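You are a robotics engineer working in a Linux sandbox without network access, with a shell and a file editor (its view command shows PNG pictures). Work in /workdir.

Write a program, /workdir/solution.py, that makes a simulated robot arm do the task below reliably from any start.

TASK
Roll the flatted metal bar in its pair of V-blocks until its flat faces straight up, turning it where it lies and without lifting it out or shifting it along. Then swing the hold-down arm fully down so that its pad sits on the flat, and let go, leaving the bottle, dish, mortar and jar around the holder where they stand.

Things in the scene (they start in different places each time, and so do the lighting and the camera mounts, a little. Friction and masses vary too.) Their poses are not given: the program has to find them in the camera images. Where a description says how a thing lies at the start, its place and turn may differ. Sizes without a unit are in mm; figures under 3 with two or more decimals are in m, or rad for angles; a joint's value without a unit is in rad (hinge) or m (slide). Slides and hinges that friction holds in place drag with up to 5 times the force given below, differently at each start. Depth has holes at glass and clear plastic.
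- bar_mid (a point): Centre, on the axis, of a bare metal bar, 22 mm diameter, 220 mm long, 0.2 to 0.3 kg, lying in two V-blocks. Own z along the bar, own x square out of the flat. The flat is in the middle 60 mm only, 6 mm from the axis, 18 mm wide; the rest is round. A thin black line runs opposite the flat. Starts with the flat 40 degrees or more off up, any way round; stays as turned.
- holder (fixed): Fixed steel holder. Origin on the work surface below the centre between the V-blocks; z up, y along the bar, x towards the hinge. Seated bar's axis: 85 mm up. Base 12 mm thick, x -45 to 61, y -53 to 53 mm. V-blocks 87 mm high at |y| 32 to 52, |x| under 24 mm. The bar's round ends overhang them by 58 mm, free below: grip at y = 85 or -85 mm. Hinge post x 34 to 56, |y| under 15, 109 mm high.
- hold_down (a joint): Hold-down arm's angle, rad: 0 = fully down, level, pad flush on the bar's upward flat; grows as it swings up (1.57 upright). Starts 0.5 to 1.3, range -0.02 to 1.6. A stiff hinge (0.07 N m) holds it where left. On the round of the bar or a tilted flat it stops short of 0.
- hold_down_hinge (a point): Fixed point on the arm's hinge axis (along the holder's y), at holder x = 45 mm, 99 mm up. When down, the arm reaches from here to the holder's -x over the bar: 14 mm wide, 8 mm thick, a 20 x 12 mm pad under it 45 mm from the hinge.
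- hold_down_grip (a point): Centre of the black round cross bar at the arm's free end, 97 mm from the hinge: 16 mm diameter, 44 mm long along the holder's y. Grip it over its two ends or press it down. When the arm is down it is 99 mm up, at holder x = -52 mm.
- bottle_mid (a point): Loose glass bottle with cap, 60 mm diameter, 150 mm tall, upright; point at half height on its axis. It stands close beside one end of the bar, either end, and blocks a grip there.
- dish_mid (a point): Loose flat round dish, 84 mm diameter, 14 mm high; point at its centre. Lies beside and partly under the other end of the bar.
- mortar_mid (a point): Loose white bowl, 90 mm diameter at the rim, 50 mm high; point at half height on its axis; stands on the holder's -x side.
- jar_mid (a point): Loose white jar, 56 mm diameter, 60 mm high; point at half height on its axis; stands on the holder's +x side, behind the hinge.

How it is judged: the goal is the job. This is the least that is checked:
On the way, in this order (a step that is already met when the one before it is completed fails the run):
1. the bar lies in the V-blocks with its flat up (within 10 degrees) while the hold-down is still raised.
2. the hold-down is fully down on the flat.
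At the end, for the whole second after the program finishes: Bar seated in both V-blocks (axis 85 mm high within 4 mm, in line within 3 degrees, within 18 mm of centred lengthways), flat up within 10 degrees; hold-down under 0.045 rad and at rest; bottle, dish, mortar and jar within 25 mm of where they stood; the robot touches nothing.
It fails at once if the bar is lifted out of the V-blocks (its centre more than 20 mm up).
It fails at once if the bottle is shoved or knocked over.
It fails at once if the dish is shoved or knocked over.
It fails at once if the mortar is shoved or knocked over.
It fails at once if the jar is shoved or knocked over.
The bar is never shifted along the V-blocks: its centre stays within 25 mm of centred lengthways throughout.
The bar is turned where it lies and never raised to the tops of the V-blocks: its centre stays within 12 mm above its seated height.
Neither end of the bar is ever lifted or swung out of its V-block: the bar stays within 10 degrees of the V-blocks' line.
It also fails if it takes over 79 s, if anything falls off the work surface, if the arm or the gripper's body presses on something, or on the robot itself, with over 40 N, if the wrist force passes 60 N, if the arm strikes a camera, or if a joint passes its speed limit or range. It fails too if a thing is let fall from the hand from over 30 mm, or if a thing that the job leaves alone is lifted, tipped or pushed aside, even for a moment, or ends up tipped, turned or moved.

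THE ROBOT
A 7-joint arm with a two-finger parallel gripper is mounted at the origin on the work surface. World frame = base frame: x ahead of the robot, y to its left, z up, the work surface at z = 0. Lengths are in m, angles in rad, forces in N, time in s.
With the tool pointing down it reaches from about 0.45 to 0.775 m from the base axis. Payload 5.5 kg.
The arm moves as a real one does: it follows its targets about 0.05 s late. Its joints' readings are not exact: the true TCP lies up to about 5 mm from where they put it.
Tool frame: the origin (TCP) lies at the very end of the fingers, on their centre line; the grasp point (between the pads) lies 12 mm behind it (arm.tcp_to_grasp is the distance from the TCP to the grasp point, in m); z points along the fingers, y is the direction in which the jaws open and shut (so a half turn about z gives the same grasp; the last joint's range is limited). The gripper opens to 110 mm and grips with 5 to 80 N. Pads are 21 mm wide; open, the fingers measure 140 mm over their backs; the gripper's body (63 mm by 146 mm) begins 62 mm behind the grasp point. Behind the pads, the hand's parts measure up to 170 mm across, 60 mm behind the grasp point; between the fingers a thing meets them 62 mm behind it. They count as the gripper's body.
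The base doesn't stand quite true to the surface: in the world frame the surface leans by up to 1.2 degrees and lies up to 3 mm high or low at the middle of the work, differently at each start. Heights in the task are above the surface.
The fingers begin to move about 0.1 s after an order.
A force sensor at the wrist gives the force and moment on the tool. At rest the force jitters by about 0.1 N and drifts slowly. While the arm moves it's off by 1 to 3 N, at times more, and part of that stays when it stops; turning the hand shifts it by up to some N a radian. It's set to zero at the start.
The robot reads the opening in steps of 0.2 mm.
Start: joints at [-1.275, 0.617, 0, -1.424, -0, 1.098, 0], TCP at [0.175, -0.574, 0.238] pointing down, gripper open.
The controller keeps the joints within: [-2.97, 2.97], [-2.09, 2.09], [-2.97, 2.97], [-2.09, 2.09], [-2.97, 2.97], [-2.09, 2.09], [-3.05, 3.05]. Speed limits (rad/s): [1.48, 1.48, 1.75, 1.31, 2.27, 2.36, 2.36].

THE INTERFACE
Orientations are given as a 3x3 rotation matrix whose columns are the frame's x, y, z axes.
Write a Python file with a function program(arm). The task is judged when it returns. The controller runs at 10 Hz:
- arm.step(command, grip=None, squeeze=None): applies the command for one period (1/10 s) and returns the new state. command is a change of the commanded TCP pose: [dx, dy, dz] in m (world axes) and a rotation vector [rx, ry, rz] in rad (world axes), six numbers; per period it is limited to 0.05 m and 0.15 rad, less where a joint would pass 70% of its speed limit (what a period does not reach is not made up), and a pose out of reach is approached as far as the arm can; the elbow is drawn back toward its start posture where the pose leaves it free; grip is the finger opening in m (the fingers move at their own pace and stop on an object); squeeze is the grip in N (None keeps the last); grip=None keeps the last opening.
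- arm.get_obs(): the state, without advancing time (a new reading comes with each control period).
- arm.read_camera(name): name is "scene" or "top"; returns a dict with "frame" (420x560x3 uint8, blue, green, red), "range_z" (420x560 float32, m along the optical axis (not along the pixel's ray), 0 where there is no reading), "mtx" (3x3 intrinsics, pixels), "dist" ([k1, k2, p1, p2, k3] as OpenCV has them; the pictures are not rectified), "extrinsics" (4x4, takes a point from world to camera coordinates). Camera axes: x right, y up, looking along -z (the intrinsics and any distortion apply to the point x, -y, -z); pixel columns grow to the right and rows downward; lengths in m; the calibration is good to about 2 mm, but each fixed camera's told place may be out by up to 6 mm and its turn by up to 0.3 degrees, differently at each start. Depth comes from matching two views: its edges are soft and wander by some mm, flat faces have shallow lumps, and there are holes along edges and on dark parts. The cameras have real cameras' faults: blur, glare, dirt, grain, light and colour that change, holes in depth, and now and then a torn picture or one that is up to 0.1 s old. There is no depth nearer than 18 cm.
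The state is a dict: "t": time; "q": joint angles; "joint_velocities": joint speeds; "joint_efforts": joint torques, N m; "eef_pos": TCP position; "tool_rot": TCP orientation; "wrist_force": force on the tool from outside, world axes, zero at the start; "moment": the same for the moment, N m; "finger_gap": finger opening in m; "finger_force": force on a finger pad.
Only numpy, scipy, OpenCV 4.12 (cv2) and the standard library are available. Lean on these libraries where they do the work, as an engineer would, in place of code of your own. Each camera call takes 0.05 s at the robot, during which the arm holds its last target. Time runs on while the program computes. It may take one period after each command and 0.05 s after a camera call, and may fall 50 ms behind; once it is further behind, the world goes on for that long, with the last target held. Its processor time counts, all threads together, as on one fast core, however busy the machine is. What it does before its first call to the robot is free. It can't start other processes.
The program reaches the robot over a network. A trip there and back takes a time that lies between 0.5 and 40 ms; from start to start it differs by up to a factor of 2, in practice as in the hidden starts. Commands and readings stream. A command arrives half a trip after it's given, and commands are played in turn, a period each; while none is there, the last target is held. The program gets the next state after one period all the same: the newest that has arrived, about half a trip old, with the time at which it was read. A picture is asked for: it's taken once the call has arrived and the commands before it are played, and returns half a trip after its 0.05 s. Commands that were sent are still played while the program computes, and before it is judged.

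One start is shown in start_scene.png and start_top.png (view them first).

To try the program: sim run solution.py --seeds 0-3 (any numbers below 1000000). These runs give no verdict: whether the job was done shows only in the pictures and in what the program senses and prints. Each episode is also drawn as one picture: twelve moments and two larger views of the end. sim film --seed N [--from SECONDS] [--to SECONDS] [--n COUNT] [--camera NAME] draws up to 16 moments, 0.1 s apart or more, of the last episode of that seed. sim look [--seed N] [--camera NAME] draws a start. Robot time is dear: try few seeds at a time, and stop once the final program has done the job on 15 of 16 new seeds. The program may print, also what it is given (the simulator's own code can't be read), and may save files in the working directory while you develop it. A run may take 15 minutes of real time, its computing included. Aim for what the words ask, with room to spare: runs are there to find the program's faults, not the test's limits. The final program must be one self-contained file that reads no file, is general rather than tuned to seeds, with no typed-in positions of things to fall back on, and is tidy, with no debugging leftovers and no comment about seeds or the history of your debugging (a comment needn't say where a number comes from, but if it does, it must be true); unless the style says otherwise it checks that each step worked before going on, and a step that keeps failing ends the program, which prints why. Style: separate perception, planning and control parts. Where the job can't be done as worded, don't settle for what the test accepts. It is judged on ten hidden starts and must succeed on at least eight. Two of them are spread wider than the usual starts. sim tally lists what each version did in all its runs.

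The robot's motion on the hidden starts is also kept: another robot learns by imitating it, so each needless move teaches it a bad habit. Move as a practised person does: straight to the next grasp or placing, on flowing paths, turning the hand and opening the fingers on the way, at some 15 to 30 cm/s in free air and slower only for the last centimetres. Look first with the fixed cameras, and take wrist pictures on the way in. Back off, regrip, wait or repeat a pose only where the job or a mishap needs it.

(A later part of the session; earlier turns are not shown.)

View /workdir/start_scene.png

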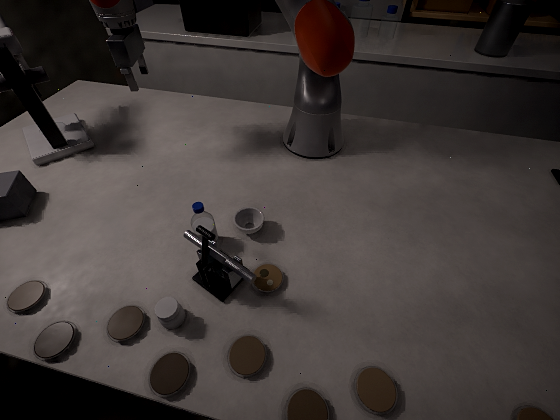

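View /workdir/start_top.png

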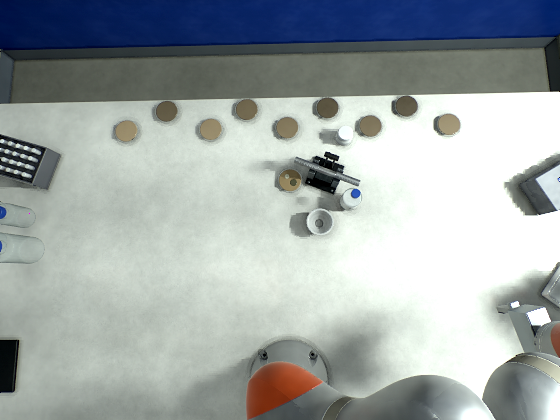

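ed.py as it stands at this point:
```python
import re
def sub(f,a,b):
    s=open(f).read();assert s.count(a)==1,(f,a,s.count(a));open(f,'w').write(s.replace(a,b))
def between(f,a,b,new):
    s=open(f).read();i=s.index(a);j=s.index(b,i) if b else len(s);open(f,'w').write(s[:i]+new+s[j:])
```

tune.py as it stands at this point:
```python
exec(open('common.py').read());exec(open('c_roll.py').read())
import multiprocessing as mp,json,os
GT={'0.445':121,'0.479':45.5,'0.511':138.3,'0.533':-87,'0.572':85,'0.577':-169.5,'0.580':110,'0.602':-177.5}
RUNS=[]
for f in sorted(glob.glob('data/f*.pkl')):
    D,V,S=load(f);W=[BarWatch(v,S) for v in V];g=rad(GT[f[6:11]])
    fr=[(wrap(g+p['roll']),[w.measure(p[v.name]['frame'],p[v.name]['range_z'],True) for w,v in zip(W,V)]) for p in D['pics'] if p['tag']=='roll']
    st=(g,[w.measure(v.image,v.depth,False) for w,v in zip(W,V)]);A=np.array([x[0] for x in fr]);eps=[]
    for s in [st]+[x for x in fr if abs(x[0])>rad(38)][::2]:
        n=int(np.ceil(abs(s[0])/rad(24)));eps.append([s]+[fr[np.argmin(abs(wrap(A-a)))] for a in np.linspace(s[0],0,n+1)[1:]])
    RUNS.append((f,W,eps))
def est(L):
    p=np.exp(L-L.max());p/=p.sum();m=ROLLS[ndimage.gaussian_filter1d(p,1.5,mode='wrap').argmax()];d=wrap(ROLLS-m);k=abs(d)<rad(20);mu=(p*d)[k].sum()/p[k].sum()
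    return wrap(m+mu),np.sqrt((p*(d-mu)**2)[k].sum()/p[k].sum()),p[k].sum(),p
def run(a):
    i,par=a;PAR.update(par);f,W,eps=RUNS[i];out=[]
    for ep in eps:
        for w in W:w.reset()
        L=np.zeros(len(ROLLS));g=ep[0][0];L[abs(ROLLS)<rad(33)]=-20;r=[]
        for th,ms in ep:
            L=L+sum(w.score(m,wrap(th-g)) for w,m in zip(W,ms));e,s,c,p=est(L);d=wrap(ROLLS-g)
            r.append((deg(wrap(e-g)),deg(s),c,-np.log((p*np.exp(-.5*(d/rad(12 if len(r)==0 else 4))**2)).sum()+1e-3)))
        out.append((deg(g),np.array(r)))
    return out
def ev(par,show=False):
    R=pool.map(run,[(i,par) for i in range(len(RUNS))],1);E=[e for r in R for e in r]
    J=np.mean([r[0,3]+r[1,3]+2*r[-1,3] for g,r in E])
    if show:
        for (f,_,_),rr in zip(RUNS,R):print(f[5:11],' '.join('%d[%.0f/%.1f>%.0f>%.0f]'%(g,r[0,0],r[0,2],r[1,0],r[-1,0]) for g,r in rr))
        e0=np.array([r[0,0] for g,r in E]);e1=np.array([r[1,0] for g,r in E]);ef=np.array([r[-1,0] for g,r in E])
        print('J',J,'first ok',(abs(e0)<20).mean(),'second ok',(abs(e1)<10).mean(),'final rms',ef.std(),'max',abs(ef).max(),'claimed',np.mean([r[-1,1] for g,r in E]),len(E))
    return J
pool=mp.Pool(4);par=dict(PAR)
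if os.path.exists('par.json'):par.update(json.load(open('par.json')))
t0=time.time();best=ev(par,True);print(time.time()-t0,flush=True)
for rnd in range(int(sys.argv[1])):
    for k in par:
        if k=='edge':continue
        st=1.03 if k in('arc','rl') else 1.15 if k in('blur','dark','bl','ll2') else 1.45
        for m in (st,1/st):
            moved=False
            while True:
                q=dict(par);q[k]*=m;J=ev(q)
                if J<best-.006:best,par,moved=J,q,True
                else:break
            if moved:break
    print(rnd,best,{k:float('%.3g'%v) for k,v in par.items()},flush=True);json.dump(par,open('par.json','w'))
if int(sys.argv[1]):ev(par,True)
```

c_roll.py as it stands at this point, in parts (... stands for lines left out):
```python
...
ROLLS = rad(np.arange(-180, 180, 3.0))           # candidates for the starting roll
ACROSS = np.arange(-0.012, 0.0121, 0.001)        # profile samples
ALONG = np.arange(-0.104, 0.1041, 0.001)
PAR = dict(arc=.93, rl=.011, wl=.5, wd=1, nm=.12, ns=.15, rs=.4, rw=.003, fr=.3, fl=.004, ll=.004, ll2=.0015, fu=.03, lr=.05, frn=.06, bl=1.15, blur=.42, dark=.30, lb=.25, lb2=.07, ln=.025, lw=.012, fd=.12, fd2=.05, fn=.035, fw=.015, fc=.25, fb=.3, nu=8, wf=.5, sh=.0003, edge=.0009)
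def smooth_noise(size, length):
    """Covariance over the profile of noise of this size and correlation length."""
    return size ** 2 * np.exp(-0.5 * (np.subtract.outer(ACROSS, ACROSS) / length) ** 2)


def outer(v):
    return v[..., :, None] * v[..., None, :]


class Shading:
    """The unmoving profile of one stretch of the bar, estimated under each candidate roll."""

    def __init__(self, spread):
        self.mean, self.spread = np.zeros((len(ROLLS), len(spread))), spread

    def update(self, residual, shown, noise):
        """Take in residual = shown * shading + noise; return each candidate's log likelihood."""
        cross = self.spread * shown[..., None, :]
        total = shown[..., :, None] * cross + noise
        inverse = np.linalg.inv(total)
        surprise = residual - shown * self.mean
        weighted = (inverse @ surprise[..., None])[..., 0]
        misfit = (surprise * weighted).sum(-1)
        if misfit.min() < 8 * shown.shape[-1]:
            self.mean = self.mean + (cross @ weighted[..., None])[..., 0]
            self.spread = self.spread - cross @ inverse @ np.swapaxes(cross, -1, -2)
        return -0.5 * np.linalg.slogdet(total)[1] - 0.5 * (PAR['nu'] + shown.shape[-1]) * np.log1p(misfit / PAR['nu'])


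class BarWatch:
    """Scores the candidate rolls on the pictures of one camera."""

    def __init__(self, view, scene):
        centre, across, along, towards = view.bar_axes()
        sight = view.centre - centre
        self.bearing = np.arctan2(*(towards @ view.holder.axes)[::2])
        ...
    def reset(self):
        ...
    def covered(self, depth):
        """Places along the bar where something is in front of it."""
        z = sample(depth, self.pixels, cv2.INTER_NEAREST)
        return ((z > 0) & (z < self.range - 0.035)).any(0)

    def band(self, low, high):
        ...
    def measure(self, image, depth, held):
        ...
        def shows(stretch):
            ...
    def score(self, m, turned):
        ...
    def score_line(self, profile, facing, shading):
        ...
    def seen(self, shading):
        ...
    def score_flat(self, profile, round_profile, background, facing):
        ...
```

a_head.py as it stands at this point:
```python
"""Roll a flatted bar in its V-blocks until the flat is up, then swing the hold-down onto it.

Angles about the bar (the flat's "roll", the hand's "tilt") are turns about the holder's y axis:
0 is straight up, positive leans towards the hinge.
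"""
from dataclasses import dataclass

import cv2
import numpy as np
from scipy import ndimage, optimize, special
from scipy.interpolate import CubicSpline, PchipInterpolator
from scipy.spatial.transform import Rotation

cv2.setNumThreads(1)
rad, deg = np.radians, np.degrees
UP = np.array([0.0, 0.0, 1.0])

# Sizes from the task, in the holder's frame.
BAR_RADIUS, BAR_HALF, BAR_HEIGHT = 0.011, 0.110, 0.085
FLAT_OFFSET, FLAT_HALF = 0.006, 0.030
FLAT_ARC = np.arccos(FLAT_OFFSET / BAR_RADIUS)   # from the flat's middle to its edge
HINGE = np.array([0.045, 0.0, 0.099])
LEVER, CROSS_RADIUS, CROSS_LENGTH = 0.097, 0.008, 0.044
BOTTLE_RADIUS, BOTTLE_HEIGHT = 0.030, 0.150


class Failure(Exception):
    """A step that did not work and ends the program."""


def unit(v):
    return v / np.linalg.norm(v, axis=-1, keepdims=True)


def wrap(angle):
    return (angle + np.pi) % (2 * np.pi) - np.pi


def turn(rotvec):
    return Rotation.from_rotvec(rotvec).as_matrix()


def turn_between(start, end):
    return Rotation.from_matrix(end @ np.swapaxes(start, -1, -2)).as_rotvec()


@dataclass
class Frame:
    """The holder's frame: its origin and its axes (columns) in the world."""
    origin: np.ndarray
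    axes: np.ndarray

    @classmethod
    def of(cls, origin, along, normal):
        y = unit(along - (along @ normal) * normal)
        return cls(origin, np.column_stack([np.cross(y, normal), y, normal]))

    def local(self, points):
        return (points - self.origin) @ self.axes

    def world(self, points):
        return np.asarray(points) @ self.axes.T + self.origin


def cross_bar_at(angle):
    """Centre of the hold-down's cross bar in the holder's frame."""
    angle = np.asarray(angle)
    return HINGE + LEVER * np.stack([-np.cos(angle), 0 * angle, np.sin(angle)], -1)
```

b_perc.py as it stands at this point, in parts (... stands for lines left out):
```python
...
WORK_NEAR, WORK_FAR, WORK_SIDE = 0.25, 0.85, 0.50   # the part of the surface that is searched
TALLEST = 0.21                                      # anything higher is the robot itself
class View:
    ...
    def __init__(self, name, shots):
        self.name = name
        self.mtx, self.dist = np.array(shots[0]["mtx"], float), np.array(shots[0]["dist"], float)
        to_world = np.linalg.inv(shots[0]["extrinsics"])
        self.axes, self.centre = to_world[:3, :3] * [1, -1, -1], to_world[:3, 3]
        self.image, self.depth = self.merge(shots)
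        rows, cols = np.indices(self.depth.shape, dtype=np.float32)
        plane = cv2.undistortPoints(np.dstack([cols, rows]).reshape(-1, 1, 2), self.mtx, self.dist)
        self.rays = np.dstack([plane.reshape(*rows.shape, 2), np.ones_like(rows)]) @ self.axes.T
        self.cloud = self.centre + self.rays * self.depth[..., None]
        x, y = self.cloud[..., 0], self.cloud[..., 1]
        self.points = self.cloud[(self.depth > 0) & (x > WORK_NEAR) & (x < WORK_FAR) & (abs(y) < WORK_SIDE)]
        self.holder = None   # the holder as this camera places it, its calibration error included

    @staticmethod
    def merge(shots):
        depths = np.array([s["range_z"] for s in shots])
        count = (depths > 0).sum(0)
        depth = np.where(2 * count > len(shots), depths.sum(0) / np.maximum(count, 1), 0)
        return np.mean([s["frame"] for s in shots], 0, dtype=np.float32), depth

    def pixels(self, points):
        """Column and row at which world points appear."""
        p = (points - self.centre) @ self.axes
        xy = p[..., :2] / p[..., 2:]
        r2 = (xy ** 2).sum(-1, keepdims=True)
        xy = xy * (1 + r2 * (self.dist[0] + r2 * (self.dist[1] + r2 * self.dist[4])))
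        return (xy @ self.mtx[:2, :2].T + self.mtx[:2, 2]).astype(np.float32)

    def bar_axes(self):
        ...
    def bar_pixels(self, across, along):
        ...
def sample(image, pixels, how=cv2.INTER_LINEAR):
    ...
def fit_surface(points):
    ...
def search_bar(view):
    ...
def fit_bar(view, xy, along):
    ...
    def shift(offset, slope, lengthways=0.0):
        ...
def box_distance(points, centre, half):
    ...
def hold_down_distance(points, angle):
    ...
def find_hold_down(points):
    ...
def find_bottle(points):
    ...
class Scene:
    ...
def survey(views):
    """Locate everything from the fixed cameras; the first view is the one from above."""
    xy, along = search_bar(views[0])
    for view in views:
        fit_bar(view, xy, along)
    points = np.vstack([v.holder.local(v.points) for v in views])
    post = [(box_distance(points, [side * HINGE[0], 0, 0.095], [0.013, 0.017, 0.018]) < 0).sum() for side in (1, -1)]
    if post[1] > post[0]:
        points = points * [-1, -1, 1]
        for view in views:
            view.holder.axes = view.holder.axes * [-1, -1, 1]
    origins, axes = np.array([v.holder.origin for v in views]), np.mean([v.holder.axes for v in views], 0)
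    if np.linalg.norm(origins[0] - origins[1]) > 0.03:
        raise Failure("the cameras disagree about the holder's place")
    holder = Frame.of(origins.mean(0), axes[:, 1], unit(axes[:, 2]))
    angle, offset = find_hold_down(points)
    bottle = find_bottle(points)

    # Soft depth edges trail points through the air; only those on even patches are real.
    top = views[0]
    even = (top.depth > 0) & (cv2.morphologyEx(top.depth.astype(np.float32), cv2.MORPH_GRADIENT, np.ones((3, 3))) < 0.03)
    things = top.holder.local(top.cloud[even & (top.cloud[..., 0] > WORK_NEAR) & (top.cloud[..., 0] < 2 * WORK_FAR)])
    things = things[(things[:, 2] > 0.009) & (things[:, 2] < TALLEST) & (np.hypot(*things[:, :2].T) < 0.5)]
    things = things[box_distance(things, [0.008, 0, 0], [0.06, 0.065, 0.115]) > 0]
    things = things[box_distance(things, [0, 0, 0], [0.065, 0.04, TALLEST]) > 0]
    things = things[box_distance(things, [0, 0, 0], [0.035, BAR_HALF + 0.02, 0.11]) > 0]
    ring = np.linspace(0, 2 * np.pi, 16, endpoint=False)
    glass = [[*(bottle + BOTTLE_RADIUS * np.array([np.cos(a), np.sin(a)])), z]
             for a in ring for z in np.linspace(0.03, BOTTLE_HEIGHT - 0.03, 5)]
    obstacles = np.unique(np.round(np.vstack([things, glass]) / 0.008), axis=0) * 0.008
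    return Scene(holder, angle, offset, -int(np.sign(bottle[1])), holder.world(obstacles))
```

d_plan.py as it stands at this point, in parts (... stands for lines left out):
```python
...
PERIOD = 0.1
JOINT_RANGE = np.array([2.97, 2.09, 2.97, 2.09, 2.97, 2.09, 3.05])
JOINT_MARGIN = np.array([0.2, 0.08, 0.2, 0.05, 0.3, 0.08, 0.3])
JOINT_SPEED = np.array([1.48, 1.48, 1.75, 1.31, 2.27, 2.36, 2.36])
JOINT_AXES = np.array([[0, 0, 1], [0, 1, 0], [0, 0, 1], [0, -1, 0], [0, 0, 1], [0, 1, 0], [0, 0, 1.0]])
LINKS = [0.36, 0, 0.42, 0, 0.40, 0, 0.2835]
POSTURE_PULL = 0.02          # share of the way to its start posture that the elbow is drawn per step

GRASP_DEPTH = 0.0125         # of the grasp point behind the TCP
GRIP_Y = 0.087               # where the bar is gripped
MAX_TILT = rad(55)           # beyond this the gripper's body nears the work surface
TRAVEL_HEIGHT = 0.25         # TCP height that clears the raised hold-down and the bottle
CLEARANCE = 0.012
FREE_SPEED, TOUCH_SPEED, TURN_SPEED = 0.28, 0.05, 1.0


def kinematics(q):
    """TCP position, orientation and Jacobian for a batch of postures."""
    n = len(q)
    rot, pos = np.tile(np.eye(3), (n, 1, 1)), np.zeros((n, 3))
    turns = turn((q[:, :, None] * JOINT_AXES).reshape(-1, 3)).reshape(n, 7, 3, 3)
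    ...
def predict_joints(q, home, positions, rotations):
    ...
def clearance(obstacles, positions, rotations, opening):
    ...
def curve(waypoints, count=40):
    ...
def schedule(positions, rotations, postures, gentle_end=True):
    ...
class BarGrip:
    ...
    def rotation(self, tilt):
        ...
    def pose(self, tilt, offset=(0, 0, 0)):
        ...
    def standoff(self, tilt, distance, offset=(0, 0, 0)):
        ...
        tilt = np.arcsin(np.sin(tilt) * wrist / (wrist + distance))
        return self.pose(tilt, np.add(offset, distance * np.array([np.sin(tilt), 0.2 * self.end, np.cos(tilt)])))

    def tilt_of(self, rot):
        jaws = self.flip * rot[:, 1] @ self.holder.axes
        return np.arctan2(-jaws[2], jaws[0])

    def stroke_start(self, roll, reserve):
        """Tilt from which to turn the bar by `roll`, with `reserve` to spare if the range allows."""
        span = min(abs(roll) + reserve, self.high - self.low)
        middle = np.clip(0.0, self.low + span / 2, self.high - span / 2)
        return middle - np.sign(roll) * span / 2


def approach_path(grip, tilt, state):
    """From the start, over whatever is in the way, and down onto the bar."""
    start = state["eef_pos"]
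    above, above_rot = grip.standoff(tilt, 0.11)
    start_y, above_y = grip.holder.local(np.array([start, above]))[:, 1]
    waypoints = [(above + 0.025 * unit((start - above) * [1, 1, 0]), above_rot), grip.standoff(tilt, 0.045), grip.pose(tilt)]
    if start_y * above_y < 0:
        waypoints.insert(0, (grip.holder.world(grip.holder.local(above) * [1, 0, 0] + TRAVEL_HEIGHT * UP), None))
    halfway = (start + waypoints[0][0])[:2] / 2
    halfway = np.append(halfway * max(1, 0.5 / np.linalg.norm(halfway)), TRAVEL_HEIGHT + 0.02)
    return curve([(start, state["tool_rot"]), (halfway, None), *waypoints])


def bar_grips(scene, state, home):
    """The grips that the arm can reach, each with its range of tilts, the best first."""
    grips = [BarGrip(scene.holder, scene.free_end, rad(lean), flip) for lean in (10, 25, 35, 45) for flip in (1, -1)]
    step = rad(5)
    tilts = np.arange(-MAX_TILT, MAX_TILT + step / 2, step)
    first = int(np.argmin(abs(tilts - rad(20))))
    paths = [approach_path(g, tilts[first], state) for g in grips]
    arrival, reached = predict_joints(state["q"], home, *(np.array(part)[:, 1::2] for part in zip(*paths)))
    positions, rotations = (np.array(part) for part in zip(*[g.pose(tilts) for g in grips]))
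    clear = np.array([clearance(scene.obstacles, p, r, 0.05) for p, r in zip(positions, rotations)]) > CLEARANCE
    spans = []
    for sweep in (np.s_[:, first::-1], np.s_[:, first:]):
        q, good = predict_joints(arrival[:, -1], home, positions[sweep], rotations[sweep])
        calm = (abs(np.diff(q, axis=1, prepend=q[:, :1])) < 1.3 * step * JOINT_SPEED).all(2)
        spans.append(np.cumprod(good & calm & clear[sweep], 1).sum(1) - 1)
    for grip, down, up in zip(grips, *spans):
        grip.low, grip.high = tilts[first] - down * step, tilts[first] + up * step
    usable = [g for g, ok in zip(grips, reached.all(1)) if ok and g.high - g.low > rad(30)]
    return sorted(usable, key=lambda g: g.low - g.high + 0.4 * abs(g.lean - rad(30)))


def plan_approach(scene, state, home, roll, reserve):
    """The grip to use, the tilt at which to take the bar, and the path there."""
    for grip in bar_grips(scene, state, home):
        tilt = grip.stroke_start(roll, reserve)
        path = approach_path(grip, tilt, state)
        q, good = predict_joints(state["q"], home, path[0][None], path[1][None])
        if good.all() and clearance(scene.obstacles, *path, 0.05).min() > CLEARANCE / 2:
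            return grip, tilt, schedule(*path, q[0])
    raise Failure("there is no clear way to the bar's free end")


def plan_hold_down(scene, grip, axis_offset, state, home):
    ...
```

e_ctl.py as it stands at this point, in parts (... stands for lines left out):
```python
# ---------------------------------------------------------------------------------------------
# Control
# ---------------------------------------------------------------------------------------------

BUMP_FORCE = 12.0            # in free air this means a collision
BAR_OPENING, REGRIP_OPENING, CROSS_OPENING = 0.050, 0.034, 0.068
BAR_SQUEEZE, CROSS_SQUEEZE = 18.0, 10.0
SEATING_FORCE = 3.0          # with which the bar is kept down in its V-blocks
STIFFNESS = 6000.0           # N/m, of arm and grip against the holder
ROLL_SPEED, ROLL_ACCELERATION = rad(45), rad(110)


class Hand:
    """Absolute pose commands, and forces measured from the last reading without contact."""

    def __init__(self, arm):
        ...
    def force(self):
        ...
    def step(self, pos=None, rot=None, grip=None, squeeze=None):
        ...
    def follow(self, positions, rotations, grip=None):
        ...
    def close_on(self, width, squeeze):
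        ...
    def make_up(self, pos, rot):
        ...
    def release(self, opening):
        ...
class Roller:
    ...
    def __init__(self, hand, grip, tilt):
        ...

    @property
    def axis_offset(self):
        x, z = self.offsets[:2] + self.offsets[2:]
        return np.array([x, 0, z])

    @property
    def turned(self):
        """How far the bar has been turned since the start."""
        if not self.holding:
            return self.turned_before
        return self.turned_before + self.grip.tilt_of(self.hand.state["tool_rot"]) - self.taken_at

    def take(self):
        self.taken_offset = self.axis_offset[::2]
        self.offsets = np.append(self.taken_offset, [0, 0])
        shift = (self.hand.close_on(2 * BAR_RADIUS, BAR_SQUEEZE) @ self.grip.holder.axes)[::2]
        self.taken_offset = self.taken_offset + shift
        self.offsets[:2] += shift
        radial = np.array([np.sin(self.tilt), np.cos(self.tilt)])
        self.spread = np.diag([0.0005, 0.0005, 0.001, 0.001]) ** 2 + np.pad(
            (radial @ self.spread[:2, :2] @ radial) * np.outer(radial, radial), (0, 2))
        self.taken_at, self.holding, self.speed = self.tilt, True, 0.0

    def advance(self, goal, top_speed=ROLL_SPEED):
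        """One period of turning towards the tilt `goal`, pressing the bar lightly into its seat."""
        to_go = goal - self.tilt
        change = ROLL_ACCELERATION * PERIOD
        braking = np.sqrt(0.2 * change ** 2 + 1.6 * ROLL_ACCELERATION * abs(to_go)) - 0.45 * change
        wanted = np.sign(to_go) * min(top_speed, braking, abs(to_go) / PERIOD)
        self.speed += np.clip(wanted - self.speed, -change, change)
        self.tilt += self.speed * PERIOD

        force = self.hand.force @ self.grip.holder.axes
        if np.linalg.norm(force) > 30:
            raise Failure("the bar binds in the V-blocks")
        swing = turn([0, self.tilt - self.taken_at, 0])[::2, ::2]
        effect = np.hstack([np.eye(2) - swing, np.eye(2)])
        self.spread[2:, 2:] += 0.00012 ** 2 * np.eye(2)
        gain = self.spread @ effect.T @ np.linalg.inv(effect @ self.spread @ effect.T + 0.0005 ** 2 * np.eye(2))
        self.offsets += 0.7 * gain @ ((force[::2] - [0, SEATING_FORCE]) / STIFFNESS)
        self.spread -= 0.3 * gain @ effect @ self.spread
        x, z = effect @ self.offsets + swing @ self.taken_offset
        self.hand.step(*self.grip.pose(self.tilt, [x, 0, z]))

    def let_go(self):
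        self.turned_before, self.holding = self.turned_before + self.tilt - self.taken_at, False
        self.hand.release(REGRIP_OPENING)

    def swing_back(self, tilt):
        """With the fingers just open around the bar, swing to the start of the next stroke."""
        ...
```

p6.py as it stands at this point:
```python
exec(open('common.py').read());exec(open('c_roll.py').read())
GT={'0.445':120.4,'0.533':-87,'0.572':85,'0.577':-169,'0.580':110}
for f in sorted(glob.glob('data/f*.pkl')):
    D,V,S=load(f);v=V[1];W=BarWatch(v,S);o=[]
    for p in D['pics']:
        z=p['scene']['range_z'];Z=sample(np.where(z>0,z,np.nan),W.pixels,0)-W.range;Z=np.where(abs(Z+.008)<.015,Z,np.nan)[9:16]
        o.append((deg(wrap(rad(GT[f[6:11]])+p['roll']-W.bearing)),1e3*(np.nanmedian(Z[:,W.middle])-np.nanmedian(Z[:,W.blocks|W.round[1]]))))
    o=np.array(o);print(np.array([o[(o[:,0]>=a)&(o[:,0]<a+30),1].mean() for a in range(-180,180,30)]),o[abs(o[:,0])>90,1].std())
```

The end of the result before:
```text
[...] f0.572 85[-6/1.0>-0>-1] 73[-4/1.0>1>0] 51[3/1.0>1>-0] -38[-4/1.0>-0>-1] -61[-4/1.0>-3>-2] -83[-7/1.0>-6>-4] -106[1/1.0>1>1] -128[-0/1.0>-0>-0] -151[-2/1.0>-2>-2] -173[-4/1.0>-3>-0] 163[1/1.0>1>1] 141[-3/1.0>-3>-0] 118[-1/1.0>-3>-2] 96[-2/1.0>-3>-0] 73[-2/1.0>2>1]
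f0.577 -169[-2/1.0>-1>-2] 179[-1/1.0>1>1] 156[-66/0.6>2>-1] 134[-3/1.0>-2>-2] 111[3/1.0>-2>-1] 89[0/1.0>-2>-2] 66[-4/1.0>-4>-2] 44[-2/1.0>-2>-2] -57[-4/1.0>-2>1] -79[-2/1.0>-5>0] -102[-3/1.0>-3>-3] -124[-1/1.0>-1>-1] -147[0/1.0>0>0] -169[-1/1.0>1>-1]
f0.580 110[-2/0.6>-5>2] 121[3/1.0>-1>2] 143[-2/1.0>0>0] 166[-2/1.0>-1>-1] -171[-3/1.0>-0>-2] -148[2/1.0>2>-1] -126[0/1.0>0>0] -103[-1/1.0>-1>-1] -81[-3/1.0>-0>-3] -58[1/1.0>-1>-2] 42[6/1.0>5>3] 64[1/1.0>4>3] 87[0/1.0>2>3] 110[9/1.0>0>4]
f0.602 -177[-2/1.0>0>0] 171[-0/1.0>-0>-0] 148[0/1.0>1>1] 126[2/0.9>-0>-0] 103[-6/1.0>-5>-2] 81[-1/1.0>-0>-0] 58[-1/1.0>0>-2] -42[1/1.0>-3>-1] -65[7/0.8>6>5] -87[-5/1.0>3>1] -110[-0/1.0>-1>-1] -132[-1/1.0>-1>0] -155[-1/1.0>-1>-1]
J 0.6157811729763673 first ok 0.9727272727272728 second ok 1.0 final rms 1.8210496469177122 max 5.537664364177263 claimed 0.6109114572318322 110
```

```bash
cd /workdir; export OMP_NUM_THREADS=1 OPENBLAS_NUM_THREADS=1; python3 -c "
import json;p=json.load(open('par.json'));p.update(wl=.7,wf=.7,wd=2,rs=.3,rw=.002,fl=.003,ll2=.0013,blur=.48,dark=.35,lb2=.05,fd=.08,ns=.12,fn=.045,fw=.02,fb=.15,nu=15,sh=.0002);json.dump(p,open('par.json','w'))"; for st in 24 45 90; do sed "s#/rad(24)#/rad($st)#" tune.py > t3.py; python3 t3.py 0 | tail -2 | head -1; done; sed -i 's/r\[0,0\],r\[0,2\]/r[0,0],r[0,1]/' t3.py;  python3 t3.py 0
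```

```text
J 0.6289898560905264 first ok 0.9727272727272728 second ok 1.0 final rms 1.8644978687649596 max 5.8009258590382675 claimed 0.6371308755452568 110
J 0.8095307099116738 first ok 0.9727272727272728 second ok 1.0 final rms 2.3890875650646892 max 6.557831851627101 claimed 0.7965997176413321 110
J 0.7749066425419173 first ok 0.9727272727272728 second ok 1.0 final rms 2.4430189938194555 max 7.2547736002944045 claimed 0.8769807133911691 110
f0.445 121[1/1.5>1>-1] 132[-1/1.7>0>-1] 156[-2/1.5>-1>-1] -179[-1/0.4>-1>-1] -155[-1/0.5>-1>-1] -131[1/1.5>2>0] -107[2/1.2>1>1] -83[-2/2.0>-1>-1] -59[-1/6.4>-3>-3] 48[2/5.1>-1>-1] 72[4/1.5>2>2] 96[-2/2.1>-0>-1] 120[3/1.9>5>5]
f0.479 45[-3/1.5>-1>-1] 56[8/2.4>3>3] 78[-0/1.4>-0>-0] 101[-1/3.2>-1>-1] 123[-0/1.9>0>-0] 145[-7/1.8>-3>-1] 167[0/0.6>-1>0] -170[-3/1.3>-1>-1] -147[-2/0.6>-2>-2] -125[2/0.6>3>3] -103[2/1.4>2>1] -81[5/6.8>1>1] -58[3/10.5>-0>-0] 41[-0/1.6>0>0]
f0.511 138[-2/1.5>-0>-0] 127[1/2.5>2>-1] 105[-2/2.1>2>-3] 83[-1/2.0>-2>-2] 61[8/1.5>3>3] 39[-2/2.6>-3>-3] -59[-67/1.8>-3>-3] -81[7/7.5>-2>-2] -103[-31/0.9>2>-1] -125[2/1.1>3>3] -147[3/1.5>1>1] -169[-1/1.0>-1>-1] 168[1/1.4>-0>-0] 146[-3/1.4>0>-2]
f0.533 -87[0/2.4>1>1] -98[0/1.1>-0>-0] -122[3/0.7>4>5] -146[2/0.9>2>2] -170[1/1.5>-1>-0] 166[-4/0.9>-3>-1] 142[-4/1.3>-1>-1] 118[-3/2.5>1>0] 94[-4/1.4>-4>-2] 71[2/1.5>2>2] 47[-3/4.0>-0>-0] -59[10/6.6>7>7] -83[-2/3.7>1>1]
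f0.572 85[-6/2.0>-5>-5] 73[-4/1.7>-4>-4] 51[3/1.4>0>0] -38[-4/4.0>-5>-5] -61[-4/4.1>-4>-4] -83[-7/3.2>-7>-7] -106[1/0.9>-1>-1] -128[-0/0.6>-0>-0] -151[-2/0.2>-2>-2] -173[-4/1.4>-3>-3] 163[1/0.8>-1>-1] 141[-3/1.4>-3>-3] 118[-1/2.6>0>-1] 96[-2/2.8>2>-1] 73[-2/1.7>-3>-3]
f0.577 -169[-2/0.3>-1>-1] 179[-1/1.5>1>1] 156[-66/2.7>2>2] 134[-3/1.8>-4>-2] 111[3/3.5>-3>-1] 89[0/3.7>4>4] 66[-4/1.4>0>0] 44[-2/0.9>0>0] -57[-4/1.5>2>2] -79[-2/2.4>2>2] -102[-3/1.2>-3>-0] -124[-1/0.4>-1>1] -147[0/0.2>0>0] -169[-1/1.3>1>2]
f0.580 110[-3/4.8>3>2] 121[3/3.7>2>2] 143[-2/1.6>-2>-3] 166[-2/1.5>-1>-1] -171[-3/0.7>-3>-3] -148[2/0.7>2>2] -126[0/0.3>0>0] -103[-1/1.0>-1>-1] -81[-3/2.1>-4>-4] -58[1/1.3>0>0] 42[6/1.1>3>3] 64[1/0.9>1>1] 87[-0/2.0>-1>-1] 110[9/4.4>7>7]
f0.602 -177[-2/1.0>0>0] 171[-0/0.2>-0>-0] 148[0/1.5>1>1] 126[2/2.0>-0>-0] 103[-6/2.4>1>1] 81[-2/3.5>0>0] 58[-1/1.1>-2>-2] -42[1/2.7>5>5] -65[7/1.7>7>7] -87[-5/3.5>-6>-6] -110[-0/1.4>-1>-1] -132[-1/1.5>1>1] -155[-1/0.4>-1>-1]
J 0.7749066425419173 first ok 0.9727272727272728 second ok 1.0 final rms 2.4430189938194555 max 7.2547736002944045 claimed 0.8769807133911691 110
0.36606574058532715
```

```bash
cd /workdir; cp c_roll.py c_roll_tune.py; sed -i "s/open('c_roll.py')/open('c_roll_tune.py')/" tune.py p5.py p6.py
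cat > c_roll.py <<'E'
# ---------------------------------------------------------------------------------------------
# Perception: which way the flat faces
#
# The bar is only some eight pixels wide, but averaging along it gives a fine profile across it.
# Two marks move in these profiles as the bar turns: the black line, and the evenly shaded band of
# the flat. Highlights and shadows stay put. Every candidate for the starting roll therefore has
# its own Kalman filter for the unmoving shading, and is scored by how well it predicts each picture.
# ---------------------------------------------------------------------------------------------

ROLL_STEP = rad(2)
ROLLS = np.arange(-90, 90) * ROLL_STEP           # candidates for the starting roll
ACROSS = np.arange(-0.012, 0.0121, 0.001)        # profile samples
ALONG = np.arange(-0.104, 0.1041, 0.001)
FLAT_ARC = rad(53.5)                             # from the flat's middle to its edge, as the pictures show it
LINE_DARKNESS = 0.35                             # dip in log brightness
BLUR = 0.48                                      # pixels
SHAKE = 0.0002                                   # of the bar between pictures
FLAT_RECESS = 0.0038                             # what the soft depth shows of the flat's 5 mm
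PICTURE_WEIGHT, DEPTH_WEIGHT = 0.7, 2.0
TAIL = 15                                        # Student-t degrees of freedom


def smooth_noise(size, length):
    """Covariance over the profile of noise of this size and correlation length."""
    return size ** 2 * np.exp(-0.5 * (np.subtract.outer(ACROSS, ACROSS) / length) ** 2)


def outer(v):
    return v[..., :, None] * v[..., None, :]


OUTLINE = outer(np.clip((abs(ACROSS) - BAR_RADIUS) / 0.002 + 1, 0, 1))   # where the background mixes in
ROUND_SHADING = 1 + smooth_noise(0.25, 0.004) + smooth_noise(0.05, 0.0013) + OUTLINE * smooth_noise(0.3, 0.0015)
MIDDLE_SHADING = 0.04 + smooth_noise(0.08, 0.003) + smooth_noise(0.05, 0.0015) + OUTLINE * smooth_noise(0.3, 0.002)
LINE_NOISE = (0.04 + smooth_noise(0.04, 0.006) + smooth_noise(0.025, 0.0015) + 0.012 ** 2 * np.eye(len(ACROSS))
              + OUTLINE * smooth_noise(0.05, 0.0015))
ROUND_NOISE = smooth_noise(0.04, 0.006) + smooth_noise(0.045, 0.0015)
FLAT_NOISE = smooth_noise(0.03, 0.006) + smooth_noise(0.022, 0.0015)
GRAIN_NOISE = 0.02 ** 2 * np.eye(len(ACROSS)) + OUTLINE * smooth_noise(0.06, 0.0015)


class Unmoving:
    """The part of a measurement that does not turn with the bar, estimated under each candidate roll."""

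    def __init__(self, spread, mean=0.0):
        self.mean, self.spread = mean + np.zeros((len(ROLLS), len(spread))), spread

    def update(self, residual, shown, noise):
        """Take in residual = shown * unmoving + noise; return each candidate's log likelihood."""
        size = shown.shape[-1]
        cross = self.spread * shown[..., None, :]
        total = shown[..., :, None] * cross + noise
        inverse = np.linalg.inv(total)
        surprise = residual - shown * self.mean
        weighted = (inverse @ surprise[..., None])[..., 0]
        misfit = (surprise * weighted).sum(-1)
        if misfit.min() > 8 * size:   # no roll explains it: a spoilt picture
            return 0.0
        self.mean = self.mean + (cross @ weighted[..., None])[..., 0]
        self.spread = self.spread - cross @ inverse @ np.swapaxes(cross, -1, -2)
        return -0.5 * np.linalg.slogdet(total)[1] - 0.5 * (TAIL + size) * np.log1p(misfit / TAIL)


class BarWatch:
    """Scores the candidate rolls on the pictures of one camera."""

    def __init__(self, view, scene):
        centre, across, along, towards = view.bar_axes()
        sight = view.centre - centre
        self.bearing = np.arctan2(*(towards @ view.holder.axes)[::2])
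        self.blur = BLUR * np.linalg.norm(sight) / view.mtx[0, 0]
        self.fine_depth = np.linalg.norm(sight) < 1.0
        on_plane = ALONG - 0.008 * (sight @ along) / (sight @ towards)   # parallax of the bar's surface
        self.pixels = view.bar_pixels(ACROSS, on_plane)
        self.beside = view.bar_pixels(np.array([-0.0135, 0.0135]), on_plane)
        self.range = (centre + ALONG[:, None] * along - view.centre) @ view.axes[:, 2]
        self.covered_at_start = self.covered(view.depth)

        # The stretches of the bar that the hold-down does not hide.
        points = centre + ACROSS[::6, None, None] * across + on_plane[:, None] * along
        rays = points + unit(view.centre - points) * np.arange(0.01, 0.16, 0.005)[:, None, None, None]
        gap = hold_down_distance(view.holder.local(rays).reshape(-1, 3) - [0, scene.hold_down_y / 2, 0], scene.hold_down)
        in_view = gap.reshape(-1, len(ALONG)).min(0) > 0.005
        self.middle = in_view & (abs(ALONG) < FLAT_HALF - 0.004)
        self.blocks = in_view & (abs(ALONG) > FLAT_HALF + 0.004) & (abs(ALONG) < 0.054)
        self.far_end = in_view & (scene.free_end * ALONG < -0.054)
        self.near_end = in_view & (scene.free_end * ALONG > 0.054)

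        self.round_shading = [Unmoving(ROUND_SHADING) for _ in range(3)]
        flank = np.clip((ACROSS - BAR_RADIUS * np.sin(rad(55) - self.bearing)) / 0.004 + 0.5, 0, 1)   # mirrors the dark base
        self.middle_shading = Unmoving(MIDDLE_SHADING + outer(flank) * smooth_noise(0.12, 0.003), -0.12 * flank)
        self.depth_bias = Unmoving(np.array([[0.001 ** 2]]))

    def covered(self, depth):
        """Places along the bar where something is in front of it."""
        z = sample(depth, self.pixels, cv2.INTER_NEAREST)
        return ((z > 0) & (z < self.range - 0.035)).any(0)

    def score(self, image, depth, turned, hand_at_bar):
        grey = cv2.cvtColor(image, cv2.COLOR_BGR2GRAY).astype(np.float32) + 10
        strip = sample(grey, self.pixels, cv2.INTER_CUBIC).clip(5)
        hidden = self.covered(depth) & ~self.covered_at_start
        facing = wrap(ROLLS + turned - self.bearing)

        def shows(stretch):
            return stretch.sum() >= 8 and (hidden & stretch).sum() <= 0.15 * stretch.sum()

        total = np.zeros(len(ROLLS))
        stretches = [self.blocks, self.far_end] + ([] if hand_at_bar else [self.near_end])
        for stretch, shading in zip(stretches, self.round_shading):
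            if shows(stretch):
                total += PICTURE_WEIGHT * self.score_line(np.log(strip[:, stretch]).mean(1), facing + np.pi, shading)
        if shows(self.middle) and shows(self.blocks):
            level = strip[3:-3, self.blocks].mean()
            total += PICTURE_WEIGHT * self.score_flat(strip[:, self.middle].mean(1) / level, strip[:, self.blocks].mean(1) / level,
                                                      sample(grey, self.beside)[:, self.middle].mean(1) / level, facing)
            if self.fine_depth:
                total += DEPTH_WEIGHT * self.score_recess(depth, facing)
        return total

    def score_line(self, profile, facing, shading):
        darkness = LINE_DARKNESS * np.clip((np.cos(facing) + 0.25) / 0.9, 0, 1)
        dip = darkness[:, None] * np.exp(-0.5 * ((ACROSS - BAR_RADIUS * np.sin(facing)[:, None]) / self.blur) ** 2)
        noise = LINE_NOISE + outer(SHAKE * np.gradient(shading.mean.mean(0), ACROSS))
        return shading.update(profile - profile[3:-3].mean() + dip, np.ones(len(ACROSS)), noise)

    def score_flat(self, profile, round_profile, background, facing):
        """The middle looks like the round stretch next to it, but for the flat and the notch it cuts in the outline."""
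        def band(start, end):
            return special.ndtr((end[:, None] - ACROSS) / self.blur) - special.ndtr((start[:, None] - ACROSS) / self.blur)

        low, high = BAR_RADIUS * np.sin(facing - FLAT_ARC), BAR_RADIUS * np.sin(facing + FLAT_ARC)
        rim = np.full(len(ROLLS), BAR_RADIUS)
        flat = band(low, np.maximum(high, low))
        far = band(-rim, np.where(abs(wrap(facing + np.pi / 2)) < FLAT_ARC, np.minimum(low, high), -rim))
        near = band(np.where(abs(wrap(facing - np.pi / 2)) < FLAT_ARC, np.maximum(low, high), rim), rim)
        shown = 1 - flat - far - near
        shade = np.interp(BAR_RADIUS * np.sin(facing), ACROSS[2:-2], round_profile[2:-2])
        expected = shown * round_profile + flat * shade[:, None] + far * background[0] + near * background[1]
        noise = (outer(0.25 * flat) + outer(0.15 * far) + outer(0.15 * near) + outer(SHAKE * np.gradient(expected, ACROSS, axis=1))
                 + outer(shown) * ROUND_NOISE + outer(1 - shown) * FLAT_NOISE + GRAIN_NOISE)
        return self.middle_shading.update(profile - expected, shown, noise)

    def score_recess(self, depth, facing):
        """A flat that faces the camera lies further from it than the round does."""
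        z = sample(depth, self.pixels[abs(ACROSS) < 0.0035], cv2.INTER_NEAREST) - self.range
        middle, rest = (z[(abs(z + 0.008) < 0.015) & stretch] for stretch in (self.middle, self.blocks | self.far_end))
        if min(len(middle), len(rest)) < 30:
            return 0.0
        expected = FLAT_RECESS * np.exp(-0.5 * (facing[:, None] / rad(40)) ** 2)
        return self.depth_bias.update(np.median(middle) - np.median(rest) - expected, np.ones(1), np.array([[0.0008 ** 2]]))


class RollEstimate:
    """Belief about the bar's starting roll, from all pictures so far and the turn made before each."""

    def __init__(self, views, scene):
        self.watches = {view.name: BarWatch(view, scene) for view in views}
        self.score = np.where(abs(ROLLS) < rad(33), -20.0, 0.0)   # the flat starts well off up
        self.seen_at = []
        for view in views:
            self.add(view.name, view.image, view.depth, 0.0, hand_at_bar=False)

    def add(self, name, image, depth, turned, hand_at_bar=True):
        watch = self.watches[name]
        self.score += watch.score(image, depth, turned, hand_at_bar)
        self.seen_at.append(turned - watch.bearing)
        belief = self.blurred(ROLL_STEP)
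        off_peak = wrap(ROLLS - ROLLS[belief.argmax()])
        near = abs(off_peak) < rad(10)
        self.confidence = belief[near].sum()
        self.start = ROLLS[belief.argmax()] + (belief * off_peak)[near].sum() / self.confidence

    def blurred(self, width):
        return ndimage.gaussian_filter1d(special.softmax(self.score), width / ROLL_STEP, mode="wrap")

    def loosen(self):
        """Allow for the bar rolling a little as it is taken or let go."""
        self.score = np.log(self.blurred(rad(1.5)) + 1e-15)

    @property
    def sure(self):
        return self.confidence > 0.98

    @property
    def fixed_by_line(self):
        """The line has faced a camera, which gives the roll more exactly than the flat does."""
        return self.sure and (abs(wrap(self.start + np.pi + np.array(self.seen_at))) < rad(45)).any()


E
python3 - <<'E'
from ed import *
sub('a_head.py','''FLAT_OFFSET, FLAT_HALF = 0.006, 0.030
FLAT_ARC = np.arccos(FLAT_OFFSET / BAR_RADIUS)   # from the flat's middle to its edge
''','FLAT_HALF = 0.030\n')
f='b_perc.py'
sub(f,'''        self.image, self.depth = self.merge(shots)
''','''        self.image = np.median([s["frame"] for s in shots], 0).astype(np.float32)
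        self.depth = np.median([s["range_z"] for s in shots], 0)
''')
between(f,'    @staticmethod','    def pixels','')
sub(f,'''    holder = Frame.of(origins.mean(0), axes''','''    # The cameras' errors in height are as large as the surface's own, so half of what they see is believed.
    holder = Frame.of(origins.mean(0) * [1, 1, 0.5], axes''')
f='d_plan.py'
between(f,'    def stroke_start','def approach_path','''    def stroke_start(self, roll, tilt=None):
        """Tilt from which the bar can be turned by `roll`: the nearest to `tilt`, or else about the upright."""
        span = min(abs(roll) + ROLL_RESERVE, self.high - self.low)
        wanted = -roll / 2 if tilt is None else tilt
        return np.clip(wanted, self.low, self.high - span) if roll > 0 else np.clip(wanted, self.low + span, self.high)

    def room(self, q, direction):
        """How far and how fast the hand can go on turning about the bar from this posture."""
        _, rot, jac = kinematics(q[None])
        axis = direction * self.holder.axes[:, 1]
        rates = np.linalg.pinv(jac[0]) @ np.append(np.cross(axis, GRASP_DEPTH * rot[0, :, 2]), axis)
        limits = np.where(rates > 0, JOINT_RANGE - 0.03, 0.03 - JOINT_RANGE)
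        limits[3] = min(limits[3], -0.1)   # the elbow must not stretch out
        size = abs(rates) + 1e-9
        return max((np.sign(rates) * (limits - q) / size).min(), 0.0), (0.55 * JOINT_SPEED / size).min()


''')
sub(f,'CLEARANCE = 0.012\n','CLEARANCE = 0.012\nROLL_RESERVE = rad(14)       # left at the end of a stroke for a revised estimate\n')
sub(f,'def bar_grips(scene, state, home):','def bar_grips(scene, state, home, roll):')
between(f,'    usable = [','def plan_approach','''    travel = abs(arrival[:, -1] - state["q"]).sum(1)
    cost = [0.3 * abs(g.lean - rad(30)) + 0.05 * t - 0.2 * (g.high - g.low) - min(g.high - g.low, abs(roll) + ROLL_RESERVE)
            for g, t in zip(grips, travel)]
    return [grips[i] for i in np.argsort(cost) if reached[i].all() and grips[i].high - grips[i].low > rad(25)]


''')
sub(f,'home, roll, reserve):','home, roll):');sub(f,'in bar_grips(scene, state, home):','in bar_grips(scene, state, home, roll):');sub(f,'stroke_start(roll, reserve)','stroke_start(roll)')
f='e_ctl.py'
sub(f,'0.050, 0.034, 0.068','0.048, 0.033, 0.068');sub(f,'18.0, 10.0','18.0, 15.0')
sub(f,'ROLL_SPEED, ROLL','SEATED_FORCE = 5.0           # on the cross bar, beyond the hinge\'s drag\nROLL_SPEED, ROLL')
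between(f,'    @property\n    def turned','    def take','''    @property
    def turned(self):
        """How far the bar has been turned since the start."""
        return self.turned_before + (self.tilt - self.taken_at if self.holding else 0.0)

''')
between(f,'    def advance','        force = self.hand.force @','''    def advance(self, roll):
        """One period of turning the bar by up to `roll`, pressing it lightly into its seat.

        Returns False, without moving, once the hand has come to rest there or at the end of its range.
        """
        to_go = np.clip(self.tilt + roll, self.grip.low, self.grip.high) - self.tilt
        reach, top_speed = self.grip.room(self.hand.state["q"], np.sign(to_go) or 1.0)
        distance = min(abs(to_go), max(reach - abs(self.speed) * PERIOD, 0.0))
        change = ROLL_ACCELERATION * PERIOD
        if distance < rad(0.4) and abs(self.speed) < change:
            self.speed = 0.0
            return False
        braking = np.sqrt(0.2 * change ** 2 + 1.6 * ROLL_ACCELERATION * distance) - 0.45 * change
        # Slower while the axis is still being learnt.
        careful = ROLL_SPEED * np.clip(0.0012 / np.sqrt(np.trace(self.spread[:2, :2])), 0.55, 1)
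        wanted = np.sign(to_go) * min(careful, top_speed, braking, distance / PERIOD)
        self.speed += np.clip(wanted - self.speed, -change, change)
        self.tilt += self.speed * PERIOD

''')
sub(f,'''        self.hand.step(*self.grip.pose(self.tilt, [x, 0, z]))
''','''        self.hand.step(*self.grip.pose(self.tilt, [x, 0, z]))
        return True
''')
sub(f,'''        self.turned_before, self.holding = self.turned_before + self.tilt - self.taken_at, False
        self.hand.release(REGRIP_OPENING)
''','''        self.hand.release(REGRIP_OPENING)
        self.turned_before += self.grip.tilt_of(self.hand.state["tool_rot"]) - self.taken_at
        self.holding = False
''')
open(f,'a').write('''def swing_down(hand, holder, angle):
    """Swing the gripped hold-down until it meets a firm stop; returns the angle at which it does."""
    start, start_angle = hand.pos, angle
    give, speed, drag = np.zeros(3), 0.0, []
    while angle > -0.15:
        tangent = holder.axes @ [np.sin(angle), 0, np.cos(angle)]
        resistance = hand.force @ tangent
        if angle > 0.2:
            drag.append(resistance)
        elif resistance > np.median(drag[-5:] or [0.0]) + SEATED_FORCE:
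            return angle + (give @ tangent) / LEVER
        if np.linalg.norm(hand.force) > 25:
            raise Failure("the hold-down binds")
        if hand.state["finger_gap"] < CROSS_LENGTH - 0.005:
            raise Failure("the cross bar slipped from the fingers")
        give += np.clip(0.3 * (hand.force - resistance * tangent) / STIFFNESS, -0.0005, 0.0005)
        speed = min(speed + 0.3, 1.1, 0.1 + 3.0 * max(angle - 0.05, 0))
        angle -= speed * PERIOD
        hand.step(start + holder.axes @ (cross_bar_at(angle) - cross_bar_at(start_angle)) + give)
    raise Failure("the hold-down met no stop")


''')
E
cat > f_job.py <<'E'
# ---------------------------------------------------------------------------------------------
# The job
# ---------------------------------------------------------------------------------------------

CAMERAS = ("top", "scene")
LOOK_EVERY = rad(24)                     # of turning, while the roll is not known exactly
AIM, GOOD_ENOUGH = rad(2), rad(4)        # off up, with the bar in the hand and after letting go
ROLL_DEADLINE = 60.0
SHORT_OF_DOWN = 0.08                     # a stop above this angle is not the flat


def look(arm, estimate, turned):
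    for name in CAMERAS:
        shot = arm.read_camera(name)
        estimate.add(name, shot["frame"], shot["range_z"], turned)


def roll_left(estimate, turned, direction):
    """The turn that brings the flat up. Near a half turn either way will do, so `direction` is kept."""
    roll = -wrap(estimate.start + turned)
    if abs(roll) > rad(165) and roll * direction < 0:
        roll += 2 * np.pi * direction
    return roll


def with_second_try(grasp, hand, opening):
    """Close the hand; if that fails, open it, go a little deeper and close it again."""
    try:
        grasp()
    except Failure as why:
        print(f"Trying again: {why}.")
        hand.release(opening)
        hand.follow(hand.pos + np.linspace(0.002, 0.006, 3)[:, None] * hand.rot[:, 2], [hand.rot] * 3)
        grasp()


def stroke(arm, roller, estimate, direction):
    """Turn the gripped bar until the flat is up or the hand's range ends."""
    looked_at = roller.turned
    for _ in range(4):
        while roller.advance(roll := roll_left(estimate, roller.turned, direction)):
            if not estimate.fixed_by_line and abs(roller.turned - looked_at) > LOOK_EVERY and abs(roll) > LOOK_EVERY / 2:
                looked_at = roller.turned
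                look(arm, estimate, looked_at - 0.02 * roller.speed)   # the arm lags a little
        if abs(roll) > AIM:
            return
        looked_at = roller.turned
        look(arm, estimate, looked_at)
        if not estimate.sure:   # turn on a little for another view
            goal = roller.turned + direction * LOOK_EVERY
            while roller.advance(goal - roller.turned):
                pass
            look(arm, estimate, roller.turned)
        elif abs(roll_left(estimate, roller.turned, direction)) < AIM:
            return


def roll_flat_up(arm, hand, scene, estimate):
    roll = roll_left(estimate, 0.0, 0)
    grip, tilt, path = plan_approach(scene, hand.state, hand.home, roll)
    hand.follow(*path, grip=BAR_OPENING)
    roller = Roller(hand, grip, tilt)
    while hand.state["t"] < ROLL_DEADLINE:
        direction = np.sign(roll) or 1.0
        with_second_try(roller.take, hand, BAR_OPENING)
        estimate.loosen()
        stroke(arm, roller, estimate, direction)
        roller.let_go()
        estimate.loosen()
        look(arm, estimate, roller.turned)
        roll = roll_left(estimate, roller.turned, direction)
        if estimate.sure and abs(roll) < GOOD_ENOUGH:
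            print(f"Turned the bar by {deg(roller.turned):.0f} degrees; the flat is seen {deg(abs(roll)):.1f} degrees off up.")
            return roller
        roller.swing_back(grip.stroke_start(roll, roller.tilt))
    raise Failure("the flat could not be brought up in time")


def lower_hold_down(hand, scene, roller):
    hand.follow(*plan_hold_down(scene, roller.grip, roller.axis_offset, hand.state, hand.home), grip=CROSS_OPENING)
    with_second_try(lambda: hand.close_on(CROSS_LENGTH, CROSS_SQUEEZE), hand, CROSS_OPENING)
    angle = swing_down(hand, scene.holder, scene.hold_down)
    hand.release(CROSS_LENGTH + 0.014)
    rise = np.cumsum([1, 2, 3, 3, 2, 1]) / 12 * 0.07
    hand.follow(hand.pos - rise[:, None] * hand.rot[:, 2], [hand.rot] * len(rise))
    if angle > SHORT_OF_DOWN:
        raise Failure(f"the hold-down stopped short, at about {angle:.2f} rad")
    print(f"The hold-down met its stop at about {angle:.3f} rad.")


def program(arm):
    hand = Hand(arm)
    try:
        views = [View(name, [arm.read_camera(name) for _ in range(3)]) for name in CAMERAS]
        scene = survey(views)
        roller = roll_flat_up(arm, hand, scene, RollEstimate(views, scene))
        lower_hold_down(hand, scene, roller)
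    except Failure as why:
        print(f"Stopped: {why}.")
        hand.step(grip=hand.state["finger_gap"] + 0.012)
E
cat > x_dev.py <<'E'


import pickle
class Rec:
    def __init__(s,arm):s.arm=arm;s.log=[];s.shots=[]
    def get_obs(s):return s.arm.get_obs()
    def read_camera(s,n):
        c=s.arm.read_camera(n);s.shots.append((n,c));return c
    def step(s,c,g=None,q=None):
        o=s.arm.step(c,g,q);s.log.append(dict(o,tag='',cmd=c,g=g));return o
_program,_look,_survey,_pa=program,look,survey,plan_approach
G={'pics':[],'txt':[]}
def survey(V):G['V']=V;G['S']=_survey(V);return G['S']
def plan_approach(S,st,h,roll):
    g,t,p=_pa(S,st,h,roll);print('holder',S.holder.origin.round(3),'yaw %.0f hd %.2f end %d lean %.0f flip %d range %.0f %.0f tilt %.0f roll %.0f'%(deg(np.arctan2(*S.holder.axes[:2,1])),S.hold_down,g.end,deg(g.lean),g.flip,deg(g.low),deg(g.high),deg(t),deg(roll)));return g,t,p
def look(arm,e,turned):
    if not G['txt']:G['txt'].append('start %.1f(%.2f)'%(deg(e.start),e.confidence))
    _look(arm,e,turned);G['txt'].append('%.0f:%.1f(%.2f)'%(deg(turned),deg(e.start),e.confidence));p=dict(roll=turned,tag='roll')
    for v,(n,c) in zip(G['V'],arm.shots[-2:]):
        u=v.pixels(v.bar_axes()[0]).astype(int);s=np.s_[max(u[1]-70,0):u[1]+70,max(u[0]-70,0):u[0]+70];p[n]=(s,c['frame'][s].copy(),c['range_z'][s].copy())
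    G['pics'].append(p)
def program(arm):
    arm=Rec(arm);o=arm.get_obs();_program(arm);print(' '.join(G['txt']))
    pickle.dump(dict(obs=o,log=arm.log,pics=G['pics'],top=[c for n,c in arm.shots[:3]],scene=[c for n,c in arm.shots[3:6]]),open('data/g%.3f_%.3f.pkl'%tuple(G['S'].holder.origin[:2]),'wb'))
E
cat > mk.sh <<'E'
cat a_head.py b_perc.py c_roll.py d_plan.py e_ctl.py f_job.py > solution.py; cat solution.py x_dev.py > dev.py
E
sh mk.sh; cat > t4.py <<'E'
exec(open('common.py').read());exec(open('c_roll.py').read())
for f in sorted(glob.glob('data/[cf]*.pkl')):
    d=pickle.load(open(f,'rb'));V=[View(n,d[n][:3]) for n in ('top','scene')];S=survey(V);e=RollEstimate(V,S);o=d['obs'];g,t,p=plan_approach(S,o,o['q'],-e.start);print(f,S.holder.origin*1e3,'%.1f %.2f'%(deg(e.start),e.confidence),e.fixed_by_line,deg([g.lean,g.low,g.high,t]),g.flip,len(p[0]))
E
python3 t4.py; sim run dev.py --seeds 12-13
```

```text
data/c0.pkl [479.39  -2.31   3.92] 40.4 1.00 False [ 25.   -55.    50.    20.21] -1 44
data/c1.pkl [571.7   33.92  -0.81] 79.5 1.00 False [ 10.   -55.    40.    39.73] -1 46
data/c2.pkl [577.02 192.32  -1.11] -170.3 1.00 True [ 45. -55.  35. -55.] 1 40
data/c3.pkl [547.39  32.54   0.56] -180.8 0.52 False [ 45. -55.  50. -55.] 1 34
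data/c4.pkl [587.38 -60.23   3.06] 172.2 1.00 True [ 45. -40.  55.  55.] 1 33
data/c5.pkl [533.55  47.48   0.4 ] -85.0 0.95 False [ 35. -55.  40. -55.] -1 47
data/c6.pkl [444.6   29.39   0.51] 119.8 1.00 False [45. -5. 55. 55.] 1 33
data/c7.pkl [580.39  65.62  -0.63] 108.6 0.89 False [ 25. -55.  35.  35.] -1 48
data/c8.pkl [448.5   84.33  -1.54] 122.7 1.00 False [ 45. -55.  55.  55.] 1 37
data/c9.pkl [582.31  17.57  -2.42] 65.1 1.00 False [ 25. -20.  50.  50.] 1 45
data/f0.445_0.030.pkl [444.68  29.76   0.51] 120.0 1.00 False [45. -5. 55. 55.] 1 33
data/f0.479_-0.003.pkl [479.1   -2.59   3.92] 42.0 1.00 False [ 25.   -55.    50.    20.98] -1 44
data/f0.511_-0.159.pkl [ 510.92 -158.5     1.25] 135.6 1.00 True [ 45. -55.  55.  55.] -1 39
data/f0.533_0.047.pkl [533.55  46.99   0.39] -86.7 0.94 False [ 35. -55.  40. -55.] -1 47
data/f0.572_0.034.pkl [571.73  33.94  -0.79] 79.4 1.00 False [ 10.   -55.    40.    39.71] -1 46
data/f0.577_0.192.pkl [577.   192.32  -1.1 ] -170.1 1.00 True [ 45. -55.  35. -55.] 1 40
data/f0.580_0.065.pkl [580.34  65.63  -0.63] 106.6 0.71 False [ 25. -55.  35.  35.] -1 48
data/f0.602_-0.073.pkl [601.37 -73.42  -0.97] -178.4 1.00 True [ 45. -35.  55. -35.] 1 32
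seed 12: ran (23.53 s, 0.32 s of it while the program computed)
  peaks (forces smoothed over 0.04 s; joint_speed as a share of its limit): {'wrist_N': 12.95, 'joint_speed': 0.48}
  printed:
    holder [ 0.438  0.139 -0.002] yaw 17 hd 0.63 end 1 lean 45 flip -1 range -55 35 tilt -55 roll 170
    Turned the bar by 169 degrees; the flat is seen 0.3 degrees off up.
    The hold-down met its stop at about -0.069 rad.
    start -170.0(1.00) 90:-169.5(1.00) 169:-169.6(1.00) 169:-169.2(1.00)
seed 13: ran (18.67 s, 0.33 s of it while the program computed)
  peaks (forces smoothed over 0.04 s; joint_speed as a share of its limit): {'wrist_N': 17.11, 'joint_speed': 0.46}
  printed:
    holder [0.478 0.149 0.001] yaw 12 hd 0.56 end 1 lean 35 flip -1 range -55 35 tilt -55 roll 87
    Turned the bar by 88 degrees; the flat is seen 0.1 degrees off up.
    The hold-down met its stop at about -0.068 rad.
    start -86.9(1.00) 25:-86.3(1.00) 50:-87.6(1.00) 76:-87.9(1.00) 88:-87.9(1.00) 88:-88.0(1.00)
seed 12 drawn, picture: /workdir/pics/film_21_12.png
seed 13 drawn, picture: /workdir/pics/film_21_13.png
2 run
```

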